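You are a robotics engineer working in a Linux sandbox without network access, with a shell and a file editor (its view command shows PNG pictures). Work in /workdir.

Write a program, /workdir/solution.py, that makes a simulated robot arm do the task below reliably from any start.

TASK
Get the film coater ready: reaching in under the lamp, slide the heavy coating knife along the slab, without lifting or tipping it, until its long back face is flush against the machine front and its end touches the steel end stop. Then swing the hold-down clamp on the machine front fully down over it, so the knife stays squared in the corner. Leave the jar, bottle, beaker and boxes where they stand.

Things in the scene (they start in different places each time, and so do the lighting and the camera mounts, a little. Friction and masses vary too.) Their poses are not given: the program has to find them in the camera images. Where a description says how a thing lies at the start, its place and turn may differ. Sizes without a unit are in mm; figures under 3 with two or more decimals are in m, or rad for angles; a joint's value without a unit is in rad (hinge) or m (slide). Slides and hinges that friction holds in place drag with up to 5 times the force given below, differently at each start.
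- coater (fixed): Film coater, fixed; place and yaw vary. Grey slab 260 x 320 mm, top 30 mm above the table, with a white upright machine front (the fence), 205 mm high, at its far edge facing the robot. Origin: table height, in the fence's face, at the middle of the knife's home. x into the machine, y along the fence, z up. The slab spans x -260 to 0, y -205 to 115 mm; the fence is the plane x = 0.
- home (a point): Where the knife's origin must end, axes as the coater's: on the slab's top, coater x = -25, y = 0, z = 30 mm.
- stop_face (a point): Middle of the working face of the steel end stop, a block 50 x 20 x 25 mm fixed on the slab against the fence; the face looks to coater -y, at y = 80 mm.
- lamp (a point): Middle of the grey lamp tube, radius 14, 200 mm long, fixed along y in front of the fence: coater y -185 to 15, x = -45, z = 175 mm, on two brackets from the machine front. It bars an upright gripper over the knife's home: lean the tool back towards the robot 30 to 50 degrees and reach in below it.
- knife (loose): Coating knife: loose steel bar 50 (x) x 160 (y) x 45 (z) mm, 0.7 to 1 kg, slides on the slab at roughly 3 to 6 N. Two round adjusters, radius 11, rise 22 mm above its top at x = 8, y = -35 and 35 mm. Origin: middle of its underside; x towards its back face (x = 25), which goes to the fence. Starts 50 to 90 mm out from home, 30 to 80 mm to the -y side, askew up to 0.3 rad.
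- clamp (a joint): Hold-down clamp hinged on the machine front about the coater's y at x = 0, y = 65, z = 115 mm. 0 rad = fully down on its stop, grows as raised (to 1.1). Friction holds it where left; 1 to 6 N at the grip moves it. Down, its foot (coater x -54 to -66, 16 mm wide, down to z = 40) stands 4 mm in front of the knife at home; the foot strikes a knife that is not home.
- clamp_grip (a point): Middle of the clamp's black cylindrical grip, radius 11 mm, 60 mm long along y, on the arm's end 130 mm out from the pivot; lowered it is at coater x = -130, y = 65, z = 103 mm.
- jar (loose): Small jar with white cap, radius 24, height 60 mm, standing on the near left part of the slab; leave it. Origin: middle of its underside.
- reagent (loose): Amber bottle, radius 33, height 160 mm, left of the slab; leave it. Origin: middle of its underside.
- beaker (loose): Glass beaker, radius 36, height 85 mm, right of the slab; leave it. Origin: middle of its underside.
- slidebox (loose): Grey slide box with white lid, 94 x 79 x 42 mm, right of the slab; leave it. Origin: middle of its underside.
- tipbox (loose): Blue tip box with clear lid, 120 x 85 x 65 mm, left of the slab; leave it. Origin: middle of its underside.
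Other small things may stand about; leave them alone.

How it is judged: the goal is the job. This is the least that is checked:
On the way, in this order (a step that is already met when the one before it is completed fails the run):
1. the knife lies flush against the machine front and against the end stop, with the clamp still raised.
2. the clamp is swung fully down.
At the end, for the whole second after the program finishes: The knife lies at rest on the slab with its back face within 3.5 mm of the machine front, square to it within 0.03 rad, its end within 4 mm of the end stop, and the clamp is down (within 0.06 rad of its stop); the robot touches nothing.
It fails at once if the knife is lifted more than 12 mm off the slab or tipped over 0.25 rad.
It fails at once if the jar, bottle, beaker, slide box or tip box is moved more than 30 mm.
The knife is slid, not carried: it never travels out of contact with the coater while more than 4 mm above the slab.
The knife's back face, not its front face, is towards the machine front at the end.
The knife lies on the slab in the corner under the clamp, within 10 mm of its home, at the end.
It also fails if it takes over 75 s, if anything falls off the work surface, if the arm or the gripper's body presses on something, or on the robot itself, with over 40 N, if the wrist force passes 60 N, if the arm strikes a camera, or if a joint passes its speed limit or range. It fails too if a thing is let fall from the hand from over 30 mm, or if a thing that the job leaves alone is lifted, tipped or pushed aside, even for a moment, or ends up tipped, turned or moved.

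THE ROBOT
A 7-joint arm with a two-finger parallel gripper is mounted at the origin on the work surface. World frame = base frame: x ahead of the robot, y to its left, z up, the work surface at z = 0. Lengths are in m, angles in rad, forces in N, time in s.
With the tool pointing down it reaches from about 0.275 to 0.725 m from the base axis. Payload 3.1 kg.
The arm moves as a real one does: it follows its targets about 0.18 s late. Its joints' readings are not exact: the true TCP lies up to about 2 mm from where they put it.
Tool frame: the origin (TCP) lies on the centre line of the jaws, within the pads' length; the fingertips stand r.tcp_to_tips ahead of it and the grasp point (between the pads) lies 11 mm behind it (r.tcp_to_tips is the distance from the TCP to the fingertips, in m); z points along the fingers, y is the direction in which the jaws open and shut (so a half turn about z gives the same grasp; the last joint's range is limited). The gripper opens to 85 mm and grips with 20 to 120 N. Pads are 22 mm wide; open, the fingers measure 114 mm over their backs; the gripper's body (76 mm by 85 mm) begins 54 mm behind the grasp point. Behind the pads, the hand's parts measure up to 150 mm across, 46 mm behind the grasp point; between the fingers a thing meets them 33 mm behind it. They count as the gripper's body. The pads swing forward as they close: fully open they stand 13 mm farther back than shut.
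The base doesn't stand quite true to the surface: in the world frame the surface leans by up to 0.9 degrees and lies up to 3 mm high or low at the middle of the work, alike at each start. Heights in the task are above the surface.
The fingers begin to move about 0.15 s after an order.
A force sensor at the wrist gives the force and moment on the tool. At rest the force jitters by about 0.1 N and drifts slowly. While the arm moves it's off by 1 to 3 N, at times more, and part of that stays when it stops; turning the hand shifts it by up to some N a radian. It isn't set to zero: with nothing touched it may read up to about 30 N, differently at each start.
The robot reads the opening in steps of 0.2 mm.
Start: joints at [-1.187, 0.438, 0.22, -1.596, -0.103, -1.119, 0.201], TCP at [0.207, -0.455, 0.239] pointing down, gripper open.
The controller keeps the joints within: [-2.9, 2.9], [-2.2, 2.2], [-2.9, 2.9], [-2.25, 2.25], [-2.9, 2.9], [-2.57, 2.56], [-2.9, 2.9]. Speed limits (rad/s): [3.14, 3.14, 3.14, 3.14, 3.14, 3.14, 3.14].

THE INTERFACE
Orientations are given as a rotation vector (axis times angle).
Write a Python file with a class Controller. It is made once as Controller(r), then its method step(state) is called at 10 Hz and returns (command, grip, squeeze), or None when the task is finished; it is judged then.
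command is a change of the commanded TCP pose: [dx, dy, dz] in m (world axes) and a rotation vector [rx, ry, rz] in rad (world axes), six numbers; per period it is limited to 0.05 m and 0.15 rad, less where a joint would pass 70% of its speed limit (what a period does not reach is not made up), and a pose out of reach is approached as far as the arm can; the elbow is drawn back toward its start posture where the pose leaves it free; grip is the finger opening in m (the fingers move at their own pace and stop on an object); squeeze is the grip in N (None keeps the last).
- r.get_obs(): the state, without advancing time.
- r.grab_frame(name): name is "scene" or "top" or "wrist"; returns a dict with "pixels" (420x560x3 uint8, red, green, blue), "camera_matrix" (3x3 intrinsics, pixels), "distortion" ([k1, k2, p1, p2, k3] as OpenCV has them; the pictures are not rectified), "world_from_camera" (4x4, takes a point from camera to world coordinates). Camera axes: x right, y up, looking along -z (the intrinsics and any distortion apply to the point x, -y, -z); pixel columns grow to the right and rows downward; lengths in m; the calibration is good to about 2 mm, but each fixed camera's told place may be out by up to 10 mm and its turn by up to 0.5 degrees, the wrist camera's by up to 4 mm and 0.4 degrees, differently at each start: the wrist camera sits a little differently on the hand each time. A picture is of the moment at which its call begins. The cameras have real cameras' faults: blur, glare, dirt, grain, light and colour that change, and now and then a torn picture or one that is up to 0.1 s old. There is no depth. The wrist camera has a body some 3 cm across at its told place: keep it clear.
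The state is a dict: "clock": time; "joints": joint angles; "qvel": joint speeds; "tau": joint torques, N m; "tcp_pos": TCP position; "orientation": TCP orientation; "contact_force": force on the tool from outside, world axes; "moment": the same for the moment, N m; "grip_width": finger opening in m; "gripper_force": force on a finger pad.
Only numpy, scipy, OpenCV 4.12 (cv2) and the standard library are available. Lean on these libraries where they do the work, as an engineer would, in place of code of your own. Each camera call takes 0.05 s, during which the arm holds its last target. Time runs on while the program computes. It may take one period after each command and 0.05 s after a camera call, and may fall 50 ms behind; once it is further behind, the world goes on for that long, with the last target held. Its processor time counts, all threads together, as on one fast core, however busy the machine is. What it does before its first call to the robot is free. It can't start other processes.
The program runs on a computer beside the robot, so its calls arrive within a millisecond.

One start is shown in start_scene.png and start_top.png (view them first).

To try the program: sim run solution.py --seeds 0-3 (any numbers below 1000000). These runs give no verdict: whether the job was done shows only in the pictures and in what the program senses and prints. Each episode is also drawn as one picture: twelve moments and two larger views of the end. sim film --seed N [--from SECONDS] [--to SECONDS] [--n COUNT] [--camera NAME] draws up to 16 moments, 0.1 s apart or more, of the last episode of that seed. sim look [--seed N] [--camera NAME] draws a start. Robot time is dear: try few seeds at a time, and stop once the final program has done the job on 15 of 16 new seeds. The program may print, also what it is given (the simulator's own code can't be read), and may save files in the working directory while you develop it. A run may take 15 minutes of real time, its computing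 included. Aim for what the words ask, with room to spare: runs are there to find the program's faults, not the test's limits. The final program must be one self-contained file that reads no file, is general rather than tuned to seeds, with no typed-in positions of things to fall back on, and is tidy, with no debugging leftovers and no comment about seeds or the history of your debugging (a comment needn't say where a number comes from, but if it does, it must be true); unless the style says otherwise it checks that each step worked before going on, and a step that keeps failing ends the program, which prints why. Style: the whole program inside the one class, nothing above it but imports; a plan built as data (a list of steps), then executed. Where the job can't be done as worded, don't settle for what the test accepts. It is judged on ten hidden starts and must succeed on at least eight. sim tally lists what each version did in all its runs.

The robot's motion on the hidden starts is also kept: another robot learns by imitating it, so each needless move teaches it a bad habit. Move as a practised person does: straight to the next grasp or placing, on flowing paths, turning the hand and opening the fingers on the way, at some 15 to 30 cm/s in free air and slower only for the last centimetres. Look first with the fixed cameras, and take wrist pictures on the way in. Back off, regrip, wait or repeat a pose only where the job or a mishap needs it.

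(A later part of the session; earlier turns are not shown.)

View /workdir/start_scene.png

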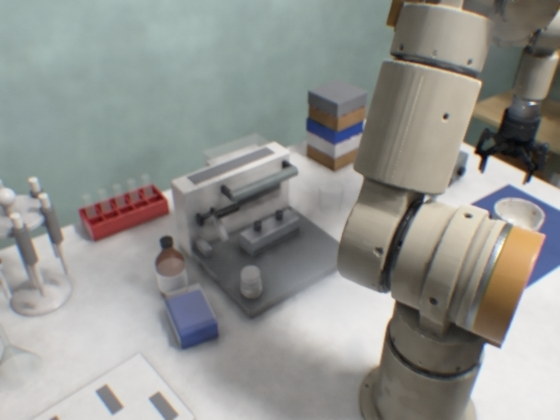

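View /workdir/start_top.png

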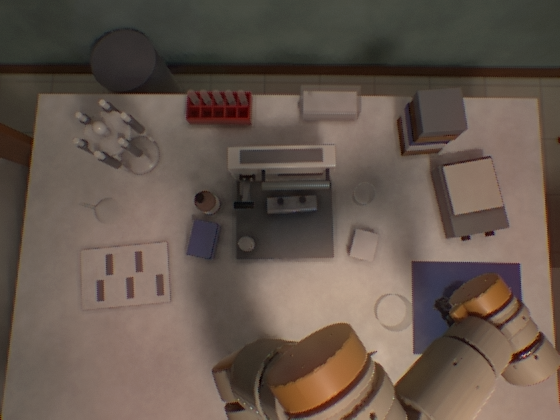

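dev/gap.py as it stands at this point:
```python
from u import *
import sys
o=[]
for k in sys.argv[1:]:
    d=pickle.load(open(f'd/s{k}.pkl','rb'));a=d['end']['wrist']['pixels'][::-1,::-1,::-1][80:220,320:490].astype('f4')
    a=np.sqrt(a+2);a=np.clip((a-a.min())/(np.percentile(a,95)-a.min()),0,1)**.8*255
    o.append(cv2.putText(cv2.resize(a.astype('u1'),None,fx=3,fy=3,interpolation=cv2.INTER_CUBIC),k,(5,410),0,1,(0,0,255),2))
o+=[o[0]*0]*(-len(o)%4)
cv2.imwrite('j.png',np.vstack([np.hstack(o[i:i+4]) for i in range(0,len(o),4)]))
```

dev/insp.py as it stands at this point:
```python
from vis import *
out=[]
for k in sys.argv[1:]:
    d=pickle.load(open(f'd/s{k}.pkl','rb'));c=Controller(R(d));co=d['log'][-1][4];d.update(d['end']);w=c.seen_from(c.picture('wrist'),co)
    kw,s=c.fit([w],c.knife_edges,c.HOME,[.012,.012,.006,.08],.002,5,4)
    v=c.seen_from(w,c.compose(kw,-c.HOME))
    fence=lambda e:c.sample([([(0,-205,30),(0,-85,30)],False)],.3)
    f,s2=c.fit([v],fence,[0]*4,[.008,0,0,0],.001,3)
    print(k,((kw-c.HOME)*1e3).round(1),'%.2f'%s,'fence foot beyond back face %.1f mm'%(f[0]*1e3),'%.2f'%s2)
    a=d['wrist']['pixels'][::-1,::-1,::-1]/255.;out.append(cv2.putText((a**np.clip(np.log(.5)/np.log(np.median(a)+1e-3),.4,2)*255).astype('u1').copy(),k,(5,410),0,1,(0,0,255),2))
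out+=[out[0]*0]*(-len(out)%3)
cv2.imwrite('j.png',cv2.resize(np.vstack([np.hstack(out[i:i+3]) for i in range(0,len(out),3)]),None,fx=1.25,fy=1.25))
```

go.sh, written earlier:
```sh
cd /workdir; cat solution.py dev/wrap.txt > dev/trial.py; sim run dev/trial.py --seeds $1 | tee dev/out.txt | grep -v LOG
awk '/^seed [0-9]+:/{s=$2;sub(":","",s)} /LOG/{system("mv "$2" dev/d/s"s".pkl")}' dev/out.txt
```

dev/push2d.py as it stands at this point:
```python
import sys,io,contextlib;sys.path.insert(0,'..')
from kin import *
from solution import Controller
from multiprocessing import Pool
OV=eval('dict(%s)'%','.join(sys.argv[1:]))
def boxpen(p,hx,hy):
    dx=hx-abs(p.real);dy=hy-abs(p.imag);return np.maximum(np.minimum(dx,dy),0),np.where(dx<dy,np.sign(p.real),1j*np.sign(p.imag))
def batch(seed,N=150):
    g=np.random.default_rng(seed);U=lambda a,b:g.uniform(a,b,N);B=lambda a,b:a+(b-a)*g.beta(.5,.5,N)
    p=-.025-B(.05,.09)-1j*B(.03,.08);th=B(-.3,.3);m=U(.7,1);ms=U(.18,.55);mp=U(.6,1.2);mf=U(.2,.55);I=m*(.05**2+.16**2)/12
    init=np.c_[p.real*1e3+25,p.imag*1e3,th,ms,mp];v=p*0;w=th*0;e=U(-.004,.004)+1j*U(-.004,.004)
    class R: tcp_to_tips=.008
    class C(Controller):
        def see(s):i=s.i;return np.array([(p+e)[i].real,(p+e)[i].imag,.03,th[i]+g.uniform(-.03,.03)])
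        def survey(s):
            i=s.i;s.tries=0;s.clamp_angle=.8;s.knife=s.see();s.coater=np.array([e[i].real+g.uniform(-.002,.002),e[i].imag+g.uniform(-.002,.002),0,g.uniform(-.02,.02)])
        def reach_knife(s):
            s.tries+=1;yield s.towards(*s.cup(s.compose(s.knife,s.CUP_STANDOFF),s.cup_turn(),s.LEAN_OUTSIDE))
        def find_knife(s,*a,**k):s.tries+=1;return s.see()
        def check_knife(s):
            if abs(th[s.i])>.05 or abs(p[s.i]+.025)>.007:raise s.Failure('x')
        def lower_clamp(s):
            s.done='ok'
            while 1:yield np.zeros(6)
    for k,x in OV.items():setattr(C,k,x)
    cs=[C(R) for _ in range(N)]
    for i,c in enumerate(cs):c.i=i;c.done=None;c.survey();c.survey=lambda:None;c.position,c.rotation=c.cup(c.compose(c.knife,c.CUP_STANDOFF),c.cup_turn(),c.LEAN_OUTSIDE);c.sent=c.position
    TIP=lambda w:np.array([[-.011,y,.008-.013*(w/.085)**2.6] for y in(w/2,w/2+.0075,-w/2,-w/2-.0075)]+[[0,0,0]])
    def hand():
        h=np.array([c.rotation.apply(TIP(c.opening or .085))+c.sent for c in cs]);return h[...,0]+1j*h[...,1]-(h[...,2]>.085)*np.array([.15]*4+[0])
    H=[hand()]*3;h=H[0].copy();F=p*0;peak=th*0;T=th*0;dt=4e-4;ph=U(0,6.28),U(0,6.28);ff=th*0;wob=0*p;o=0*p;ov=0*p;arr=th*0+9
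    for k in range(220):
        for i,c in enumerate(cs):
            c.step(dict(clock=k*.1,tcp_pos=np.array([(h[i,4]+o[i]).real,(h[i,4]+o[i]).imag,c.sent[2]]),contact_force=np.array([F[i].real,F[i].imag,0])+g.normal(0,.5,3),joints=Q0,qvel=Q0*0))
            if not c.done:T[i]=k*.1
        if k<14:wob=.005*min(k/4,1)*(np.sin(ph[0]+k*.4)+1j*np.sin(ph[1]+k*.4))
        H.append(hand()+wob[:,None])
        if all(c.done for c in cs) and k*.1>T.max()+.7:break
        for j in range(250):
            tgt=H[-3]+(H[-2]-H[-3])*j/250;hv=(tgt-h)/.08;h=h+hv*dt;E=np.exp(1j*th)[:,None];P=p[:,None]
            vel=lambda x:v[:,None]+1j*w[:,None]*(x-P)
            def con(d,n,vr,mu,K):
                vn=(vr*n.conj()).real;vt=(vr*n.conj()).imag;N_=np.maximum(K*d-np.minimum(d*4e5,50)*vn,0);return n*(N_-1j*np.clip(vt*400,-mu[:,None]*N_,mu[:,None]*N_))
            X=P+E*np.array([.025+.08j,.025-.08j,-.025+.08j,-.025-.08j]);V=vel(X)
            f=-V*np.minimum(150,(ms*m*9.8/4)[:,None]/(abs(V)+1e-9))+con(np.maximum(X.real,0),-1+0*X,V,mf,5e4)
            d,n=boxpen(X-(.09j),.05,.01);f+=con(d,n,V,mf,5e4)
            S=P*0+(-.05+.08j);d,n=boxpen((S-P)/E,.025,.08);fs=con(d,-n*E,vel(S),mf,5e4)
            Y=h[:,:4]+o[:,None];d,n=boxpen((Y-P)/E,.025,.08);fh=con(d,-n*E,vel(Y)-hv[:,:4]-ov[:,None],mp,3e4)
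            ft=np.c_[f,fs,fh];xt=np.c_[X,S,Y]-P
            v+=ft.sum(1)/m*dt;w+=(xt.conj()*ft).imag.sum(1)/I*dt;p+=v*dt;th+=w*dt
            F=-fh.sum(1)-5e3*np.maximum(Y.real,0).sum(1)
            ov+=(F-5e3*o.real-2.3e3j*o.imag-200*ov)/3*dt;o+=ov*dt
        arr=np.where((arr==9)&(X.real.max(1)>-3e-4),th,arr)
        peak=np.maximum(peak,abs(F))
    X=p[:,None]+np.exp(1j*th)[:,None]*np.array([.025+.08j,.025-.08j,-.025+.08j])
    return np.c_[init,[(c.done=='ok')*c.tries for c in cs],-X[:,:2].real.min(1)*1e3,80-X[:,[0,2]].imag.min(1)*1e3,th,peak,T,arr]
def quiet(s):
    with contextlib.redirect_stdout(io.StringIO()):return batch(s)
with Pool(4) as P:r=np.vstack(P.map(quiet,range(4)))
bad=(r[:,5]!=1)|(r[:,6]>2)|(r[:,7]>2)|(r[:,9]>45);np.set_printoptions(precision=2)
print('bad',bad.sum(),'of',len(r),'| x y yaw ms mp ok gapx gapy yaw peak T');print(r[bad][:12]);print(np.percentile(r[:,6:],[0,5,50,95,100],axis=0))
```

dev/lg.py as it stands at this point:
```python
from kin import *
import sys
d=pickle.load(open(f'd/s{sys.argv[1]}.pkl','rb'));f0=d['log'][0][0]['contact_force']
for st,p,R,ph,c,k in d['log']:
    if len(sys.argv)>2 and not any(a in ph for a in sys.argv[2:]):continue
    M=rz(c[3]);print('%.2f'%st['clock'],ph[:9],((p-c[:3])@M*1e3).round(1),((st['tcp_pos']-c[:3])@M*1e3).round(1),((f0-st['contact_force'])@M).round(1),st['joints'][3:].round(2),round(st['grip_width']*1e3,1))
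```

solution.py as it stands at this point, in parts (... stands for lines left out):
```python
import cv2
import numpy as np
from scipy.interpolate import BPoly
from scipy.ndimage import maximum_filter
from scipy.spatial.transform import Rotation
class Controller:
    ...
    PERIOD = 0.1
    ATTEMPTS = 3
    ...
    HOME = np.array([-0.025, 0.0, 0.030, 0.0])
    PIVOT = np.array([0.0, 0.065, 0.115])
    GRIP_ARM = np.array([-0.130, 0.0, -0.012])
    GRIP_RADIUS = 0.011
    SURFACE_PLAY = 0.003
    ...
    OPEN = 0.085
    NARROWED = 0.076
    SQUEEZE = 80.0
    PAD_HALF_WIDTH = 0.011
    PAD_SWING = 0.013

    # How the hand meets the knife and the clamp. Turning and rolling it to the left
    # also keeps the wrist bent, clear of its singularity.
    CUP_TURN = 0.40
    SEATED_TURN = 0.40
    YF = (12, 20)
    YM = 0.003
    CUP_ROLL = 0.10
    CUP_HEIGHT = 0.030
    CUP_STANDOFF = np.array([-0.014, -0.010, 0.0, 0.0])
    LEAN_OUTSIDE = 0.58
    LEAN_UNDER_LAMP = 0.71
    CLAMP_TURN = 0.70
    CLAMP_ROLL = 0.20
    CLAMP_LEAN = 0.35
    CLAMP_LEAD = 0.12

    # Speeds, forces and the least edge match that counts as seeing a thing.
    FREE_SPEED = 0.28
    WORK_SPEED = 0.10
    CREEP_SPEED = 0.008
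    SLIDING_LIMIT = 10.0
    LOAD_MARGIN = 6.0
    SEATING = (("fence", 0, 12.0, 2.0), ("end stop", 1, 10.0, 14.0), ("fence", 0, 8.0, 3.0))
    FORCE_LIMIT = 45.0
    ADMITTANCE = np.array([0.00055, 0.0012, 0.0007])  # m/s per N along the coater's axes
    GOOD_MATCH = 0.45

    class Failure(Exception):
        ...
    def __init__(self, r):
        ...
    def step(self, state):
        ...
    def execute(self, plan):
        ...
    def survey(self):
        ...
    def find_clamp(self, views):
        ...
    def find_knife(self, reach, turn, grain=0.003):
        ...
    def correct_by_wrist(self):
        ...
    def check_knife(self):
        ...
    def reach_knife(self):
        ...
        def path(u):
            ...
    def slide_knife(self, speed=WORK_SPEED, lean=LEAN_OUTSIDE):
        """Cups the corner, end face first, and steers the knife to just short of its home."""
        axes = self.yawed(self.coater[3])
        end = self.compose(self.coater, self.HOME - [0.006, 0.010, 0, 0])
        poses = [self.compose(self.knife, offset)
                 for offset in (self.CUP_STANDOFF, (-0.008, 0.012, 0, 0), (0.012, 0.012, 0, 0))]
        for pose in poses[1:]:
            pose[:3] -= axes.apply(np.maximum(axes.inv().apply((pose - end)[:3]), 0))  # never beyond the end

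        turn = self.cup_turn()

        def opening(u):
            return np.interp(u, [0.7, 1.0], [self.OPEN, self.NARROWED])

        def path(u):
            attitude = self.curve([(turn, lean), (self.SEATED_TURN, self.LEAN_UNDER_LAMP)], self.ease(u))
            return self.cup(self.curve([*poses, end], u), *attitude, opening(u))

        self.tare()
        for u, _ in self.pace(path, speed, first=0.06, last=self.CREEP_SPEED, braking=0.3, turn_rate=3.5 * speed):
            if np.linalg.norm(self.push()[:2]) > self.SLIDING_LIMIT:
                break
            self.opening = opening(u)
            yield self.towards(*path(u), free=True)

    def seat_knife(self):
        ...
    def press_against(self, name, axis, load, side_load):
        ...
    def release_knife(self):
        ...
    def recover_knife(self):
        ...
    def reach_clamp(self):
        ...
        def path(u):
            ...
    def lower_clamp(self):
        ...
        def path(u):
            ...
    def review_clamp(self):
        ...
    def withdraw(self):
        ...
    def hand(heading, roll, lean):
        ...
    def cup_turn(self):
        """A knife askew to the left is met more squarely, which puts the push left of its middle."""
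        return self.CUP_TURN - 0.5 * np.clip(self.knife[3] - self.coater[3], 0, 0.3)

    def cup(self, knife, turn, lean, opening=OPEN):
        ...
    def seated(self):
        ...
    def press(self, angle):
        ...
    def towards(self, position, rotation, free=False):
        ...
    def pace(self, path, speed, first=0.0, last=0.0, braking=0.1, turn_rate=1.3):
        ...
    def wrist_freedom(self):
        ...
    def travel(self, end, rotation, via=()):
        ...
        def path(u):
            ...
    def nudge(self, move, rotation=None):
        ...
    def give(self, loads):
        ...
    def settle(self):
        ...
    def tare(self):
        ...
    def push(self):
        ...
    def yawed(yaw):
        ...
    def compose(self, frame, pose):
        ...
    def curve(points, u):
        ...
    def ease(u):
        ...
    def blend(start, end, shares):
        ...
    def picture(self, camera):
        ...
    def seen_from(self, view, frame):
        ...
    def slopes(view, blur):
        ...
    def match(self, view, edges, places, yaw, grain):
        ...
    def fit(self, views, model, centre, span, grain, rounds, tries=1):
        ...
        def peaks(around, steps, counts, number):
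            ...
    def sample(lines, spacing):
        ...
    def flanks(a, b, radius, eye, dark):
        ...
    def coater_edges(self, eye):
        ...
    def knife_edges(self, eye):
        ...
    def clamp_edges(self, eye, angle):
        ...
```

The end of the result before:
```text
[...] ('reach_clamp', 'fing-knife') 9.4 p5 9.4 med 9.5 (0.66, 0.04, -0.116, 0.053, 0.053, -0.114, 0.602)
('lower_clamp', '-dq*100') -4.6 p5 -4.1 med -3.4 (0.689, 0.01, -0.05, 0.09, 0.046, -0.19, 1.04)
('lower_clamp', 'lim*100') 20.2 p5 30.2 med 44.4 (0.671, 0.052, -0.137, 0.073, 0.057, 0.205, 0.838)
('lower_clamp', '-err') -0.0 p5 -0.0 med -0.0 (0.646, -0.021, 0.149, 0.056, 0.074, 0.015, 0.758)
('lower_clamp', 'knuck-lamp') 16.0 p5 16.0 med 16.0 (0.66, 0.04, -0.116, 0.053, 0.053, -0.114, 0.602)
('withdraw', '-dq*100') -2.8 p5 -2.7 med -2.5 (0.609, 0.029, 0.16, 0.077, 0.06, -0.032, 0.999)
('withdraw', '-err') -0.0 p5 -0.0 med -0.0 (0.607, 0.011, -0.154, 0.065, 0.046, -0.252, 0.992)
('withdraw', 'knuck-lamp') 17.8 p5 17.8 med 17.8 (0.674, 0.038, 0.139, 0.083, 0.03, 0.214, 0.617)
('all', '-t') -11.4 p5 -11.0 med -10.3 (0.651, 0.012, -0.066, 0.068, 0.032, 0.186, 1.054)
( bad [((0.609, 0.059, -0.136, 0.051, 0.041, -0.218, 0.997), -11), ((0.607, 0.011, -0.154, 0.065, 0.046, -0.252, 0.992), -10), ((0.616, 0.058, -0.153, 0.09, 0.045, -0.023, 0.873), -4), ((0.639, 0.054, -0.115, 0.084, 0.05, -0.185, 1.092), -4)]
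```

```bash
cd /workdir/dev && python - <<'E'
s=open('push2d.py').read()
s=s.replace("o+=ov*dt\n","o+=ov*dt;Ff+=(F-Ff)*dt/.02\n").replace("arr=th*0+9","arr=th*0+9;Ff=0*p").replace("[F[i].real,F[i].imag,0]","[Ff[i].real,Ff[i].imag,0]")
open('push2d.py','w').write(s)
s=open('../solution.py').read()
s=s.replace('''        for u, _ in self.pace(path, speed, first=0.06, last=self.CREEP_SPEED, braking=0.3, turn_rate=3.5 * speed):
            if np.linalg.norm(self.push()[:2]) > self.SLIDING_LIMIT:''','''        for u, _ in self.pace(path, speed, first=0.06, last=self.CREEP_SPEED, braking=0.3, turn_rate=3.5 * speed):
            if np.linalg.norm(self.push()[:2]) > self.SLIDING_LIMIT * (2 - u):  # more is allowed for the first bump''').replace('SLIDING_LIMIT = 10.0','SLIDING_LIMIT = 11.0')
s=s.replace('(-0.008, 0.012, 0, 0), (0.012, 0.012, 0, 0)','(*self.P1, 0, 0), (*self.P2, 0, 0)').replace('    YM =','    P1 = (-0.008, 0.012)\n    P2 = (0.012, 0.012)\n    SK = 0.5\n    YM =').replace('self.CUP_TURN - 0.5 *','self.CUP_TURN - self.SK *')
s=s.replace('SEATED_TURN = 0.40','SEATED_TURN = 0.34')
open('../solution.py','w').write(s)
E
export OMP_NUM_THREADS=1; for o in SEATED_TURN=.4 SEATED_TURN=.34 "YF=(6,16)" "P1=(-.003,.010)" "P1=(-.012,.014)" SK=.3; do echo $o; python push2d.py $o 2>&1 | tail -19; done
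```

```text
SEATED_TURN=.4
bad 2 of 600 | x y yaw ms mp ok gapx gapy yaw peak T
[[-80.23 -44.26   0.29   0.54   1.19   1.     4.85   1.51   0.03  21.61   4.3    0.25]
 [-58.36 -54.36   0.3    0.52   0.9    1.     7.27   2.27   0.05  20.01   4.1    0.28]]
[[-0.    0.   -0.   18.73  4.1  -0.05]
 [ 0.    0.   -0.   22.21  5.    0.01]
 [ 0.    0.    0.   24.03  6.1   0.11]
 [ 0.01  0.01  0.   26.62  6.9   0.27]
 [ 7.27  2.27  0.05 30.22  7.4   0.36]]
SEATED_TURN=.34
bad 1 of 600 | x y yaw ms mp ok gapx gapy yaw peak T
[[-58.36 -54.36   0.3    0.52   0.9    1.     2.48   0.78   0.02  20.03   4.4    0.26]]
[[-0.    0.   -0.   19.68  4.3  -0.09]
 [ 0.    0.   -0.   22.3   5.   -0.04]
 [ 0.    0.    0.   24.07  6.    0.06]
 [ 0.01  0.01  0.   26.38  6.9   0.22]
 [ 2.48  0.78  0.02 29.51  7.4   0.31]]
YF=(6,16)
bad 1 of 600 | x y yaw ms mp ok gapx gapy yaw peak T
[[-58.36 -54.36   0.3    0.52   0.9    1.     2.48   0.78   0.02  19.92   4.4    0.26]]
[[-0.    0.   -0.   19.46  4.3  -0.09]
 [ 0.    0.   -0.   22.94  5.   -0.04]
 [ 0.    0.01  0.   24.76  6.    0.06]
 [ 0.    0.01  0.   27.39  6.9   0.22]
 [ 2.48  0.78  0.02 29.5   7.4   0.31]]
P1=(-.003,.010)
bad 0 of 600 | x y yaw ms mp ok gapx gapy yaw peak T
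[]
[[-0.    0.   -0.   19.38  4.1  -0.14]
 [ 0.    0.   -0.   22.27  5.   -0.06]
 [ 0.    0.    0.   24.15  6.    0.04]
 [ 0.01  0.01  0.   26.36  6.9   0.2 ]
 [ 1.7   0.53  0.01 28.31  7.4   0.3 ]]
P1=(-.012,.014)
bad 1 of 600 | x y yaw ms mp ok gapx gapy yaw peak T
[[-58.36 -54.36   0.3    0.52   0.9    1.     2.94   0.92   0.02  20.39   4.4    0.27]]
[[-0.    0.   -0.   19.86  4.2  -0.07]
 [ 0.    0.   -0.   22.33  5.   -0.01]
 [ 0.    0.    0.   24.12  6.    0.08]
 [ 0.01  0.01  0.   26.35  6.9   0.24]
 [ 2.94  0.92  0.02 27.92  7.4   0.33]]
SK=.3
bad 0 of 600 | x y yaw ms mp ok gapx gapy yaw peak T
[]
[[-0.    0.   -0.   20.1   4.5  -0.09]
 [ 0.    0.   -0.   22.27  5.   -0.04]
 [ 0.    0.    0.   24.11  6.    0.06]
 [ 0.01  0.01  0.   26.31  6.9   0.18]
 [ 0.01  0.02  0.   29.5   7.4   0.33]]
```

```bash
cd /workdir && python - <<'E'
s=open('solution.py').read()
for l in ('    P1 = (-0.008, 0.012)\n','    P2 = (0.012, 0.012)\n','    SK = 0.5\n','    YM = 0.003\n','    YF = (12, 20)\n'): 
    assert l in s; s=s.replace(l,'')
s=s.replace('(*self.P1, 0, 0), (*self.P2, 0, 0)','(-0.005, 0.011, 0, 0), (0.012, 0.012, 0, 0)').replace('self.SK','0.4').replace('self.YM','0.003').replace('self.YF','[10, 18]')
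open('solution.py','w').write(s)
E
cd dev; export OMP_NUM_THREADS=1; python push2d.py; python emu.py | grep "^(" | grep -E 'dq|lim|bad' | cut -c1-200; sh go.sh 16-19 | grep -v -E 'sight|coater|drawn|^    clamp'; python gap.py 16 17 18 19; python insp.py 16 17 18 19;  python gap.py 16 17 18 19
```

View /workdir/dev/j.png

```text
bad 0 of 600 | x y yaw ms mp ok gapx gapy yaw peak T
[]
[[-0.    0.   -0.   20.54  4.5  -0.14]
 [ 0.    0.   -0.   22.16  5.1  -0.05]
 [ 0.    0.01  0.   24.25  6.    0.05]
 [ 0.    0.01  0.   26.98  6.9   0.19]
 [ 0.01  0.02  0.   29.5   7.4   0.26]]
('reach_knife', '-dq*100') -30.1 p5 -18.7 med -13.3 (0.609, 0.059, -0.136, 0.051, 0.041, -0.218, 0.997)
('reach_knife', 'lim*100') 0.0 p5 4.7 med 28.9 (0.636, 0.059, -0.096, 0.07, 0.031, -0.202, 1.042)
('slide_knife', '-dq*100') -20.7 p5 -9.0 med -6.0 (0.666, 0.012, -0.136, 0.06, 0.059, -0.063, 1.096)
('slide_knife', 'lim*100') 6.9 p5 13.2 med 23.6 (0.638, 0.056, -0.01, 0.054, 0.032, 0.017, 0.724)
('seat_knife', '-dq*100') -9.1 p5 -4.4 med -2.5 (0.639, 0.024, 0.001, 0.075, 0.034, 0.162, 0.662)
('seat_knife', 'lim*100') 9.6 p5 18.0 med 36.3 (0.625, 0.063, 0.032, 0.056, 0.048, 0.215, 0.834)
('release_knife', '-dq*100') -10.7 p5 -3.5 med -2.0 (0.639, 0.024, 0.001, 0.075, 0.034, 0.162, 0.662)
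('release_knife', 'lim*100') 9.8 p5 18.4 med 36.5 (0.625, 0.063, 0.032, 0.056, 0.048, 0.215, 0.834)
('reach_clamp', '-dq*100') -35.9 p5 -29.6 med -15.4 (0.616, 0.058, -0.153, 0.09, 0.045, -0.023, 0.873)
('reach_clamp', 'lim*100') 6.3 p5 16.0 med 34.2 (0.659, 0.034, -0.138, 0.063, 0.049, 0.24, 0.923)
('lower_clamp', '-dq*100') -4.5 p5 -4.0 med -3.4 (0.689, 0.01, -0.05, 0.09, 0.046, -0.19, 1.04)
('lower_clamp', 'lim*100') 20.5 p5 31.4 med 44.1 (0.671, 0.052, -0.137, 0.073, 0.057, 0.205, 0.838)
('withdraw', '-dq*100') -2.8 p5 -2.7 med -2.5 (0.608, 0.014, 0.117, 0.055, 0.03, -0.011, 0.824)
( bad [((0.609, 0.059, -0.136, 0.051, 0.041, -0.218, 0.997), -11), ((0.607, 0.011, -0.154, 0.065, 0.046, -0.252, 0.992), -10), ((0.616, 0.058, -0.153, 0.09, 0.045, -0.023, 0.873), -4), ((0.639, 0.054,
seed 16: ran (26.92 s, 0.27 s of it while the program computed)
  peaks (forces smoothed over 0.04 s; joint_speed as a share of its limit): {'wrist_N': 58.98, 'joint_speed': 0.39}
  printed:
    knife [-0.09   -0.078   0.03    0.2028] 0.80786884 [ 0.5408 -0.0136  0.03    0.1653]
    Attempt 1 to slide the knife home failed: the knife did not come to rest against the end stop.
    Attempt 2 to slide the knife home failed: the knife did not come to rest against the end stop.
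    Attempt 3 to slide the knife home failed: the knife did not come to rest against the end stop.
    Stopped: could not slide the knife home.
seed 17: ran (16.52 s, 0.23 s of it while the program computed)
  peaks (forces smoothed over 0.04 s; joint_speed as a share of its limit): {'wrist_N': 33.65, 'joint_speed': 0.43}
  printed:
    knife [-0.107  -0.062   0.03    0.0597] 0.82086957 [ 0.5643 -0.0718  0.03    0.019 ]
    miss [ 1.3497 -3.4865 -1.633 ] [11.4722  6.8298  2.7744] [ 0.5479 -2.8226  1.7559]
    check [-1. -3.  0.  0.] 0.56639385
    stop -0.002227716490703205 -0.04966133432143766 6.720939544074104 [  6.5439   2.3692 -15.611 ]
    The knife is in its corner and the clamp is down.
seed 18: ran (17.17 s, 0.17 s of it while the program computed)
  peaks (forces smoothed over 0.04 s; joint_speed as a share of its limit): {'wrist_N': 30.11, 'joint_speed': 0.66}
  printed:
    knife [-0.075  -0.052   0.03    0.0358] 0.74708974 [ 0.55   -0.0389  0.03   -0.0938]
    miss [ 0.6471 -3.2694 -1.1107] [11.9448  7.5418  2.0004] [ 0.4862 -2.0979  0.7994]
    check [ 0. -2.  0.  0.] 0.6177463
    stop -0.002617841848284133 -0.043533539373634765 4.707056339303256 [  2.4487  -3.5243 -13.8675]
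    The knife is in its corner and the clamp is down.
seed 19: ran (16.85 s, 0.15 s of it while the program computed)
  peaks (forces smoothed over 0.04 s; joint_speed as a share of its limit): {'wrist_N': 32.62, 'joint_speed': 0.66}
  printed:
    knife [-0.101 -0.044  0.03   0.   ] 0.7686299 [ 0.5238  0.0106  0.03   -0.1202]
    miss [ 0.4921 -1.7949 -0.3396] [12.8937  7.7807 -2.7498] [ 0.4401 -3.1513  1.7035]
    check [ 0. -1.  0.  0.] 0.4446591
    stop -0.0023110474295254535 -0.03740574442583187 3.0723496180673866 [  1.7841   2.9555 -14.8787]
    The knife is in its corner and the clamp is down.
4 run
16 [11.8  0.6  0.8 47.7] 0.38 fence foot beyond back face -8.8 mm 0.74
17 [-6.  -2.5  3.4 10.4] 0.33 fence foot beyond back face -3.5 mm 0.59
18 [10.5 12.7 -7.8 14.9] 0.51 fence foot beyond back face -0.2 mm 0.85
19 [ 2.2  1.9 -2.  -3. ] 0.45 fence foot beyond back face -2.0 mm 1.21
```

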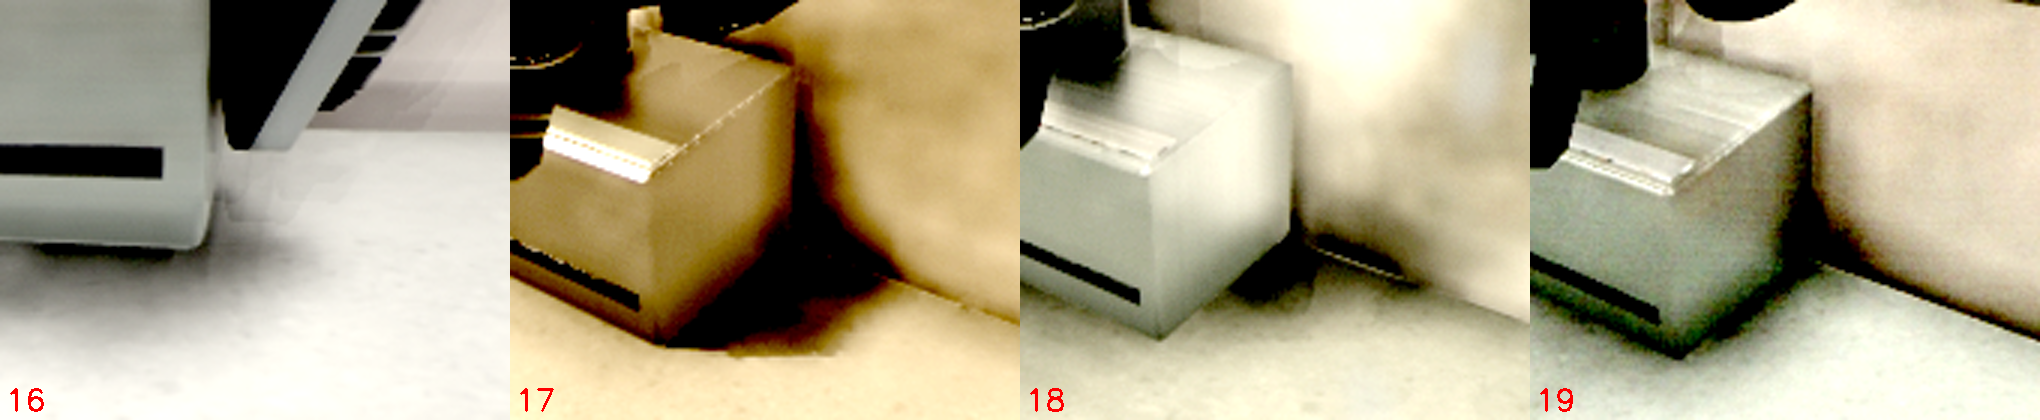

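```bash
cd /workdir/dev; export OMP_NUM_THREADS=1; grep -A12 'seed 16: ran' out.txt; sed -i "s/st\['joints'\]\[3:\].round(2)/st['joints'].round(3)/" lg.py; python lg.py 16 | awk '$2~/seat/{n=6} n>0{print;n--}'; python lg.py 17 seat rel
```

```text
seed 16: ran (26.92 s, 0.27 s of it while the program computed)
  peaks (forces smoothed over 0.04 s; joint_speed as a share of its limit): {'wrist_N': 58.98, 'joint_speed': 0.39}
  printed:
    coater top [ 0.634   0.051   0.     -0.0433] 0.8017837
    coater scene [ 0.6334  0.071   0.     -0.0317] 0.8867673
    clamp 0.9 0.85720134
    knife [-0.09   -0.078   0.03    0.2028] 0.80786884 [ 0.5408 -0.0136  0.03    0.1653]
    sight [ 0.5488 -0.0128  0.0322  0.1787] 0.903153
    sight [ 0.5498 -0.0127  0.0319  0.1787] 0.8049453
    sight [ 0.5496 -0.0131  0.0323  0.1832] 0.7238723
    sight [ 0.549  -0.0141  0.0334  0.1742] 0.78883946
    Attempt 1 to slide the knife home failed: the knife did not come to rest against the end stop.
    sight [ 0.6174  0.0615  0.0322 -0.0465] 0.8875455
6.10 seat_knif [-49.  -55.3  50.8] [-51.5 -55.5  50.2] [0.8 0.1 1.7] [-0.955  0.829  1.057 -2.153  1.094  0.277  1.424] 76.0
6.20 seat_knif [-47.9 -55.2  50.6] [-50.7 -55.1  50.8] [1.1 0.6 1.7] [-0.948  0.825  1.054 -2.154  1.086  0.28   1.438] 76.0
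6.30 seat_knif [-46.9 -55.   50.4] [-50.7 -54.5  50.9] [0.4 1.1 1. ] [-0.942  0.822  1.05  -2.153  1.084  0.28   1.443] 76.0
6.40 seat_knif [-45.9 -54.9  50.2] [-50.7 -54.2  50.5] [ 1.5  0.7 -0.3] [-0.937  0.821  1.046 -2.152  1.084  0.28   1.443] 76.0
6.50 seat_knif [-44.8 -54.6  50. ] [-48.4 -54.4  50.7] [1.5 0.1 0.7] [-0.932  0.82   1.041 -2.146  1.084  0.279  1.442] 76.0
6.60 seat_knif [-43.9 -54.4  49.8] [-46.8 -54.   50.9] [ 3.4 -0.2  1.4] [-0.928  0.821  1.036 -2.141  1.084  0.274  1.441] 76.0
6.70 seat_knif [-43.1 -54.1  49.5] [-45.5 -53.6  51. ] [ 4.3 -0.4  1.1] [-0.924  0.821  1.031 -2.136  1.084  0.27   1.438] 76.0
6.80 seat_knif [-42.2 -53.8  49.2] [-44.2 -53.3  51.2] [ 4.1 -0.4  1.2] [-0.92   0.821  1.027 -2.131  1.088  0.267  1.436] 76.0
6.90 seat_knif [-41.6 -53.6  49. ] [-43.4 -53.1  51.1] [ 8.2  0.9 -1.3] [-0.917  0.821  1.023 -2.127  1.09   0.265  1.433] 76.0
7.00 seat_knif [-41.2 -53.7  49.1] [-43.1 -53.   50.9] [13.5  2.8 -6.6] [-0.914  0.82   1.019 -2.125  1.092  0.262  1.431] 76.0
7.10 seat_knif [-41.5 -51.5  49.5] [-42.9 -52.9  50.6] [ 19.6   5.1 -13. ] [-0.912  0.82   1.016 -2.122  1.093  0.26   1.429] 76.0
7.20 seat_knif [-41.8 -49.6  49.9] [-42.7 -52.8  50.5] [ 21.5   6.7 -14.7] [-0.91   0.82   1.013 -2.121  1.094  0.258  1.428] 76.3
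7.30 seat_knif [-41.9 -47.5  50.1] [-42.5 -52.1  50.3] [16.1  6.2 -8.4] [-0.908  0.821  1.013 -2.12   1.094  0.259  1.431] 77.0
7.40 seat_knif [-42.  -45.3  49.8] [-42.2 -49.8  50.3] [16.9  4.7 -2.8] [-0.897  0.817  1.007 -2.121  1.077  0.259  1.459] 77.7
7.50 seat_knif [-42.2 -43.7  49.1] [-41.9 -48.4  50.5] [18.6  9.4  3.3] [-0.887  0.813  1.002 -2.122  1.063  0.26   1.478] 78.5
7.60 seat_knif [-42.4 -42.3  48.7] [-41.9 -48.5  50.2] [18.1 11.8 -1.4] [-0.883  0.812  1.002 -2.124  1.056  0.266  1.49 ] 79.0
7.70 seat_knif [-42.6 -41.1  48.6] [-41.9 -48.6  50. ] [19.3 12.6 -6.3] [-0.882  0.812  1.003 -2.126  1.053  0.272  1.497] 79.0
7.80 seat_knif [-43.  -40.2  48.6] [-41.9 -48.4  50. ] [22.3 15.8 -7.9] [-0.882  0.812  1.007 -2.129  1.051  0.28   1.501] 79.0
7.90 seat_knif [-43.5 -39.6  48.6] [-41.9 -48.4  50.1] [23.3 17.9 -8.7] [-0.882  0.812  1.011 -2.131  1.05   0.286  1.504] 79.0
8.00 seat_knif [-44.  -39.2  48.6] [-41.9 -48.3  50.2] [23.4 19.8 -8.5] [-0.882  0.812  1.014 -2.134  1.049  0.292  1.506] 79.0
8.10 seat_knif [-44.  -38.   47.8] [-42.  -46.7  50.4] [15.7 13.7  4.5] [-0.881  0.812  1.019 -2.136  1.048  0.296  1.508] 79.0
8.20 seat_knif [-44.  -36.9  47. ] [-42.1 -46.4  50.5] [14.6 13.8  5.1] [-0.881  0.813  1.022 -2.138  1.047  0.301  1.511] 79.0
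8.30 seat_knif [-44.2 -36.1  46.7] [-42.1 -46.3  50.3] [17.8 16.6 -1.8] [-0.881  0.813  1.023 -2.14   1.042  0.304  1.518] 79.0
8.40 seat_knif [-45.  -36.4  47.4] [-41.8 -45.7  49.6] [ 30.1  25.4 -20.6] [-0.873  0.812  1.018 -2.142  1.02   0.306  1.545] 79.0
8.50 recover_k [-46.9 -40.4  49. ] [-41.7 -45.3  48.6] [ 34.7  33.2 -35. ] [-0.865  0.812  1.011 -2.143  1.004  0.308  1.566] 79.0
8.60 recover_k [-48.3 -44.   50. ] [-41.8 -45.3  48.7] [ 27.2  30.5 -24.1] [-0.863  0.81   1.01  -2.145  0.997  0.309  1.575] 79.0
8.70 recover_k [-48.8 -46.9  49.5] [-42.1 -45.4  49.3] [ 9.  23.6  2.5] [-0.862  0.808  1.01  -2.147  0.993  0.309  1.58 ] 79.0
8.80 recover_k [-48.8 -48.7  48.9] [-42.6 -45.6  50.5] [ 2.  15.   6.6] [-0.865  0.804  1.012 -2.149  0.99   0.306  1.582] 79.0
8.90 recover_k [-48.8 -49.9  48.4] [-43.2 -45.8  51.5] [ 0.  10.4  5.4] [-0.87   0.802  1.012 -2.151  0.987  0.297  1.583] 79.0
14.35 seat_knif [-49.  -55.3  50.9] [-49.5 -54.6  51.2] [ 0.5 -0.4  0. ] [-0.928  0.815  1.035 -2.152  1.054  0.272  1.474] 76.3
14.45 seat_knif [-47.9 -55.   50.8] [-49.9 -54.5  51.1] [ 0.4 -0.6  0.1] [-0.928  0.814  1.035 -2.153  1.053  0.272  1.476] 76.0
14.55 seat_knif [-46.9 -54.7  50.6] [-50.3 -55.8  50.5] [ 0.3 -0.6  0.4] [-0.928  0.814  1.032 -2.152  1.053  0.272  1.476] 76.0
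14.65 seat_knif [-45.9 -54.4  50.5] [-51.  -57.7  49.5] [0.9 0.  0.1] [-0.928  0.814  1.028 -2.152  1.053  0.272  1.476] 76.0
14.75 seat_knif [-44.8 -54.1  50.4] [-49.2 -57.4  49.9] [ 0.2 -0.5  0.1] [-0.924  0.814  1.024 -2.147  1.053  0.268  1.474] 76.0
14.85 seat_knif [-43.7 -53.9  50.3] [-47.  -56.6  50.4] [ 0.2 -0.2 -0.2] [-0.92   0.814  1.02  -2.14   1.055  0.264  1.471] 76.0
14.95 seat_knif [-42.7 -53.6  50.1] [-45.9 -55.7  50.5] [ 0.4 -0.3 -0.1] [-0.915  0.814  1.015 -2.135  1.058  0.26   1.469] 76.0
15.05 seat_knif [-41.7 -53.5  50. ] [-44.9 -55.3  50.3] [ 2.3  1.1 -0.7] [-0.91   0.814  1.01  -2.131  1.061  0.257  1.466] 76.0
15.15 seat_knif [-40.8 -53.4  49.9] [-43.8 -55.1  50.3] [ 2.4  1.3 -0.4] [-0.906  0.814  1.005 -2.126  1.063  0.254  1.464] 76.0
15.25 seat_knif [-40.2 -53.7  49.9] [-43.3 -54.9  50. ] [ 8.5  4.1 -4.8] [-0.903  0.814  1.    -2.122  1.066  0.25   1.461] 76.0
15.35 seat_knif [-39.9 -54.2  50.3] [-43.1 -54.8  49.7] [ 14.1   6.4 -10.5] [-0.899  0.814  0.994 -2.119  1.068  0.246  1.459] 76.0
15.45 seat_knif [-40.  -52.3  50.6] [-42.9 -54.6  49.4] [ 16.6   6.9 -11.7] [-0.896  0.814  0.99  -2.116  1.07   0.242  1.456] 76.0
15.55 seat_knif [-40.1 -50.3  50.8] [-42.8 -54.5  49.1] [15.9  6.4 -9.6] [-0.894  0.815  0.986 -2.113  1.072  0.239  1.455] 76.3
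15.65 seat_knif [-40.1 -48.6  51. ] [-42.7 -54.5  49. ] [14.8  8.9 -8.2] [-0.893  0.814  0.985 -2.113  1.073  0.24   1.455] 77.0
15.75 seat_knif [-40.  -46.9  50.9] [-42.6 -54.3  48.9] [12.1  9.4 -3.9] [-0.892  0.815  0.985 -2.113  1.073  0.241  1.455] 77.5
15.85 seat_knif [-40.1 -45.6  50.7] [-42.3 -54.4  48.8] [17.4 12.2 -4.5] [-0.891  0.814  0.987 -2.113  1.074  0.246  1.455] 78.0
15.95 seat_knif [-40.7 -44.9  50.6] [-42.  -54.4  48.8] [24.8 16.4 -6.7] [-0.89   0.814  0.989 -2.114  1.075  0.252  1.456] 78.2
16.05 seat_knif [-41.2 -44.3  50.3] [-41.9 -54.6  48.8] [23.1 18.1 -4.2] [-0.89   0.814  0.992 -2.116  1.075  0.258  1.458] 78.7
16.15 seat_knif [-41.6 -43.9  49.9] [-41.9 -54.6  48.9] [22.7 20.3 -3. ] [-0.89   0.814  0.996 -2.119  1.075  0.265  1.461] 79.0
16.25 seat_knif [-41.7 -42.6  49.1] [-42.  -51.8  49.3] [15.4 11.6  4.4] [-0.889  0.815  1.002 -2.121  1.075  0.269  1.464] 79.0
16.35 seat_knif [-41.7 -41.1  48.3] [-42.  -50.   49.9] [14.1 10.7  5.6] [-0.89   0.815  1.007 -2.124  1.075  0.273  1.466] 79.0
16.45 seat_knif [-41.8 -40.   48. ] [-42.  -49.4  49.5] [16.5 13.8 -1.4] [-0.89   0.817  1.012 -2.125  1.073  0.279  1.469] 79.0
16.55 seat_knif [-42.  -38.9  47.8] [-42.  -48.3  49. ] [17.9 14.2 -5.1] [-0.889  0.819  1.015 -2.127  1.068  0.283  1.478] 79.0
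16.65 seat_knif [-42.3 -38.4  48. ] [-41.9 -46.3  48.3] [ 21.4  18.4 -10.2] [-0.881  0.819  1.011 -2.129  1.046  0.284  1.505] 79.0
16.75 recover_k [-43.9 -41.5  49.1] [-41.7 -45.8  47.5] [ 28.2  25.6 -26.5] [-0.873  0.818  1.006 -2.13   1.03   0.287  1.526] 79.0
16.85 recover_k [-45.2 -44.4  50.2] [-41.8 -45.7  47.4] [ 25.5  24.4 -24.1] [-0.871  0.817  1.005 -2.132  1.023  0.289  1.534] 79.0
16.95 recover_k [-45.9 -46.7  50.2] [-42.  -45.7  47.7] [12.1 18.9 -5.2] [-0.87   0.816  1.005 -2.134  1.02   0.289  1.539] 79.0
17.05 recover_k [-46.  -48.1  49.6] [-42.4 -45.9  48.5] [ 2.9 11.8  5.9] [-0.871  0.813  1.006 -2.136  1.017  0.289  1.541] 79.0
17.15 recover_k [-46. -49.  49.] [-43.1 -46.1  49.3] [0.7 7.3 5.6] [-0.874  0.811  1.006 -2.138  1.015  0.283  1.543] 79.0
22.57 seat_knif [-49.  -55.4  50.9] [-49.3 -53.3  51.2] [0.6 0.  0.4] [-0.935  0.82   1.045 -2.149  1.085  0.278  1.438] 76.5
22.67 seat_knif [-48.  -55.2  50.8] [-48.9 -55.2  51.6] [ 0.6 -0.1  0.2] [-0.938  0.819  1.045 -2.149  1.085  0.278  1.438] 76.0
22.77 seat_knif [-46.9 -54.9  50.7] [-49.6 -54.6  51.6] [ 0.3 -0.9 -0. ] [-0.938  0.819  1.043 -2.149  1.085  0.273  1.437] 76.0
22.87 seat_knif [-45.9 -54.7  50.5] [-50.3 -56.5  50.6] [ 0.4 -0.1  0.6] [-0.938  0.819  1.037 -2.147  1.085  0.269  1.434] 76.0
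22.97 seat_knif [-44.9 -54.6  50.4] [-48.  -58.9  51. ] [ 0.3  0.2 -0.2] [-0.937  0.819  1.032 -2.14   1.086  0.265  1.432] 76.0
23.07 seat_knif [-43.8 -54.4  50.3] [-46.4 -58.2  51.2] [ 0.3 -0.1  0.2] [-0.933  0.819  1.027 -2.135  1.09   0.262  1.429] 76.0
23.17 seat_knif [-42.8 -54.2  50.1] [-45.4 -56.9  51.1] [ 0.4 -0.2 -0.2] [-0.927  0.819  1.022 -2.13   1.093  0.258  1.426] 76.0
23.27 seat_knif [-41.8 -54.1  50.1] [-44.5 -56.3  50.9] [ 2.   1.  -1.1] [-0.922  0.819  1.016 -2.125  1.096  0.254  1.424] 76.0
23.37 seat_knif [-41.  -54.3  50. ] [-43.6 -55.9  50.7] [ 5.   3.1 -2.3] [-0.917  0.819  1.01  -2.12   1.098  0.251  1.421] 76.0
23.47 seat_knif [-40.6 -54.8  50.3] [-43.2 -55.8  50.4] [10.8  5.9 -8.4] [-0.913  0.819  1.005 -2.117  1.101  0.247  1.418] 76.0
23.57 seat_knif [-40.3 -55.5  50.6] [-43.  -55.6  50. ] [ 14.8   7.  -11.3] [-0.91   0.819  0.999 -2.113  1.103  0.242  1.415] 76.0
23.67 seat_knif [-40.4 -53.6  51. ] [-42.9 -55.4  49.7] [ 15.8   6.5 -11.7] [-0.908  0.819  0.994 -2.11   1.105  0.238  1.413] 76.0
23.77 seat_knif [-40.5 -51.5  51.2] [-42.8 -55.7  49.7] [15.5  5.4 -9.2] [-0.906  0.818  0.99  -2.108  1.107  0.234  1.411] 76.5
23.87 seat_knif [-40.5 -49.7  51.2] [-42.7 -55.7  49.8] [13.8  7.5 -5.3] [-0.904  0.817  0.989 -2.108  1.108  0.234  1.41 ] 77.0
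23.97 seat_knif [-40.4 -48.1  51.1] [-42.6 -55.8  49.7] [12.8  8.9 -3.8] [-0.904  0.817  0.989 -2.107  1.109  0.235  1.41 ] 77.5
24.07 seat_knif [-40.7 -46.9  51. ] [-42.4 -55.9  49.5] [19.6 12.9 -6.6] [-0.902  0.817  0.99  -2.108  1.109  0.241  1.418] 78.0
24.17 seat_knif [-41.5 -47.1  50.9] [-42.1 -55.6  49.5] [29.6 23.5 -8.4] [-0.893  0.813  0.986 -2.11   1.09   0.245  1.444] 78.2
24.27 seat_knif [-41.6 -45.8  50. ] [-42.  -52.9  49.6] [16.3 12.4  5.1] [-0.884  0.81   0.983 -2.112  1.075  0.246  1.465] 79.0
24.37 seat_knif [-41.6 -44.3  49.5] [-42.1 -51.5  49.7] [13.8  9.6  1.5] [-0.881  0.81   0.984 -2.114  1.068  0.247  1.476] 79.0
24.47 seat_knif [-41.6 -42.8  49.1] [-42.1 -51.5  49.7] [14.6 10.4  0.5] [-0.881  0.81   0.986 -2.116  1.064  0.252  1.482] 79.0
24.57 seat_knif [-41.8 -41.6  48.6] [-42.1 -51.5  49.8] [16.8 12.2 -0.2] [-0.881  0.81   0.99  -2.119  1.061  0.258  1.485] 79.0
24.67 seat_knif [-42.  -40.5  48.2] [-42.  -51.5  49.8] [18.8 13.8 -1.4] [-0.881  0.81   0.994 -2.121  1.06   0.264  1.487] 79.0
24.77 seat_knif [-42.4 -40.   48. ] [-41.9 -51.3  49.7] [21.8 17.8 -5.5] [-0.881  0.81   0.997 -2.124  1.059  0.271  1.489] 79.0
24.87 seat_knif [-42.8 -39.1  47.7] [-42.  -50.1  49.4] [20.1 15.  -2.9] [-0.881  0.812  1.002 -2.126  1.057  0.276  1.492] 79.0
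24.97 seat_knif [-43.1 -38.4  47.6] [-42.  -49.3  49.2] [19.8 17.1 -5.3] [-0.881  0.814  1.006 -2.128  1.056  0.282  1.494] 79.0
25.07 seat_knif [-43.1 -37.4  47.1] [-42.1 -46.9  49.1] [14.9 13.7  0.5] [-0.88   0.815  1.01  -2.129  1.055  0.286  1.496] 79.0
25.17 seat_knif [-43.2 -36.4  46.8] [-42.1 -46.5  48.9] [15.  14.1 -1.7] [-0.881  0.817  1.014 -2.131  1.053  0.29   1.499] 79.0
25.27 seat_knif [-43.4 -35.7  46.9] [-42.  -46.4  48.7] [18.  16.9 -8.4] [-0.881  0.818  1.017 -2.133  1.052  0.295  1.501] 79.0
25.37 seat_knif [-43.8 -35.4  47.3] [-42.  -46.3  48.5] [ 22.3  20.1 -14.1] [-0.881  0.818  1.018 -2.134  1.048  0.299  1.508] 79.0
25.47 end [-43.8 -35.4  47.3] [-41.8 -45.6  47.8] [ 33.7  31.1 -34.5] [-0.872  0.817  1.012 -2.136  1.026  0.3    1.535] 79.0
5.12 seat_knif [-49.  -55.5  50.7] [-52.7 -56.9  50.9] [1.  1.  2.6] [-0.795  0.793  0.617 -1.895  1.018 -0.11   1.444] 76.3
5.22 seat_knif [-48.1 -55.3  50.4] [-51.2 -56.2  51.1] [1.1 0.6 2.4] [-0.792  0.793  0.619 -1.894  1.01  -0.106  1.456] 76.0
5.33 seat_knif [-47.1 -55.1  50.2] [-49.9 -55.7  51. ] [1.5 0.5 0.6] [-0.79   0.793  0.621 -1.893  1.001 -0.103  1.467] 76.0
5.42 seat_knif [-46.2 -54.9  50.1] [-48.7 -55.4  50.9] [ 1.8  0.4 -1.4] [-0.788  0.794  0.623 -1.891  0.991 -0.1    1.478] 76.0
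5.53 seat_knif [-45.2 -54.7  50.2] [-47.5 -55.2  50.8] [ 2.1  0.5 -3.1] [-0.786  0.795  0.625 -1.89   0.981 -0.098  1.49 ] 76.0
5.62 seat_knif [-44.3 -54.5  50.3] [-46.5 -55.   50.7] [ 2.5  0.7 -4.4] [-0.785  0.796  0.626 -1.889  0.971 -0.096  1.501] 76.0
5.72 seat_knif [-43.4 -54.3  50.4] [-45.6 -54.9  50.6] [ 2.5  0.5 -4. ] [-0.783  0.796  0.627 -1.888  0.96  -0.094  1.513] 76.0
5.83 seat_knif [-42.6 -54.2  50.5] [-44.8 -54.7  50.5] [ 3.2  0.6 -4.3] [-0.781  0.796  0.628 -1.887  0.95  -0.093  1.525] 76.0
5.92 seat_knif [-41.8 -54.   50.6] [-44.4 -54.5  50.3] [ 4.5  0.8 -3.8] [-0.779  0.797  0.628 -1.886  0.94  -0.092  1.538] 76.0
6.03 seat_knif [-41.  -53.8  50.6] [-43.7 -54.2  50.2] [ 5.3  0.5 -3.4] [-0.777  0.797  0.629 -1.886  0.929 -0.09   1.55 ] 76.0
6.12 seat_knif [-40.5 -53.8  50.6] [-43.3 -54.   50.1] [ 8.9  1.5 -5.5] [-0.775  0.797  0.63  -1.886  0.919 -0.089  1.562] 76.0
6.22 seat_knif [-40.1 -53.8  50.8] [-43.  -53.9  50. ] [12.4  2.3 -8.7] [-0.774  0.797  0.631 -1.886  0.909 -0.088  1.573] 76.0
6.33 seat_knif [-40.3 -51.4  51.2] [-42.8 -53.9  49.9] [ 17.    3.4 -12.1] [-0.774  0.797  0.632 -1.886  0.899 -0.087  1.584] 76.0
6.42 seat_knif [-40.7 -49.2  51.6] [-42.5 -53.8  49.8] [ 21.1   4.6 -13.4] [-0.773  0.797  0.634 -1.887  0.889 -0.086  1.594] 76.3
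6.53 seat_knif [-41.5 -47.5  51.8] [-41.9 -53.8  49.8] [ 28.5   8.5 -14.4] [-0.774  0.797  0.637 -1.888  0.881 -0.081  1.601] 77.0
6.62 seat_knif [-42.1 -45.9  52.3] [-41.7 -53.1  49.5] [ 25.6  10.2 -15.6] [-0.774  0.797  0.643 -1.892  0.874 -0.072  1.611] 77.7
6.72 seat_knif [-42.5 -44.3  52.5] [-41.6 -49.3  49.2] [ 20.4   9.4 -11.4] [-0.773  0.797  0.652 -1.898  0.868 -0.063  1.621] 78.5
6.83 seat_knif [-42.6 -42.8  52.5] [-41.6 -48.8  48.9] [16.4 11.2 -6.7] [-0.775  0.796  0.659 -1.904  0.861 -0.053  1.63 ] 79.0
6.92 seat_knif [-42.6 -41.8  52.2] [-41.8 -47.4  48.7] [12.9 14.6 -1.5] [-0.775  0.795  0.666 -1.91   0.853 -0.042  1.64 ] 79.0
7.03 seat_knif [-42.4 -43.7  51.9] [-41.8 -47.3  48.8] [13.2 18.8 -1.1] [-0.775  0.794  0.672 -1.915  0.844 -0.033  1.651] 79.0
7.12 seat_knif [-42.4 -45.9  51.7] [-41.7 -47.2  48.7] [14.3 21.2 -2.8] [-0.777  0.794  0.677 -1.92   0.835 -0.026  1.662] 79.0
7.22 seat_knif [-42.3 -47.8  51.4] [-41.7 -47.1  48.7] [13.4 18.7 -1.7] [-0.778  0.794  0.681 -1.922  0.823 -0.024  1.674] 79.0
7.33 seat_knif [-42.1 -49.2  51. ] [-41.7 -47.2  48.7] [12.4 14.6 -0.2] [-0.781  0.794  0.684 -1.924  0.81  -0.024  1.685] 79.0
7.42 seat_knif [-41.9 -50.   50.5] [-41.7 -47.3  48.7] [11.7 10.4  1.5] [-0.783  0.794  0.686 -1.925  0.797 -0.025  1.696] 79.0
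7.53 release_k [-44.3 -49.6  50.5] [-43.  -43.9  48.8] [11.4  6.9  3. ] [-0.785  0.794  0.689 -1.926  0.784 -0.026  1.708] 79.0
```

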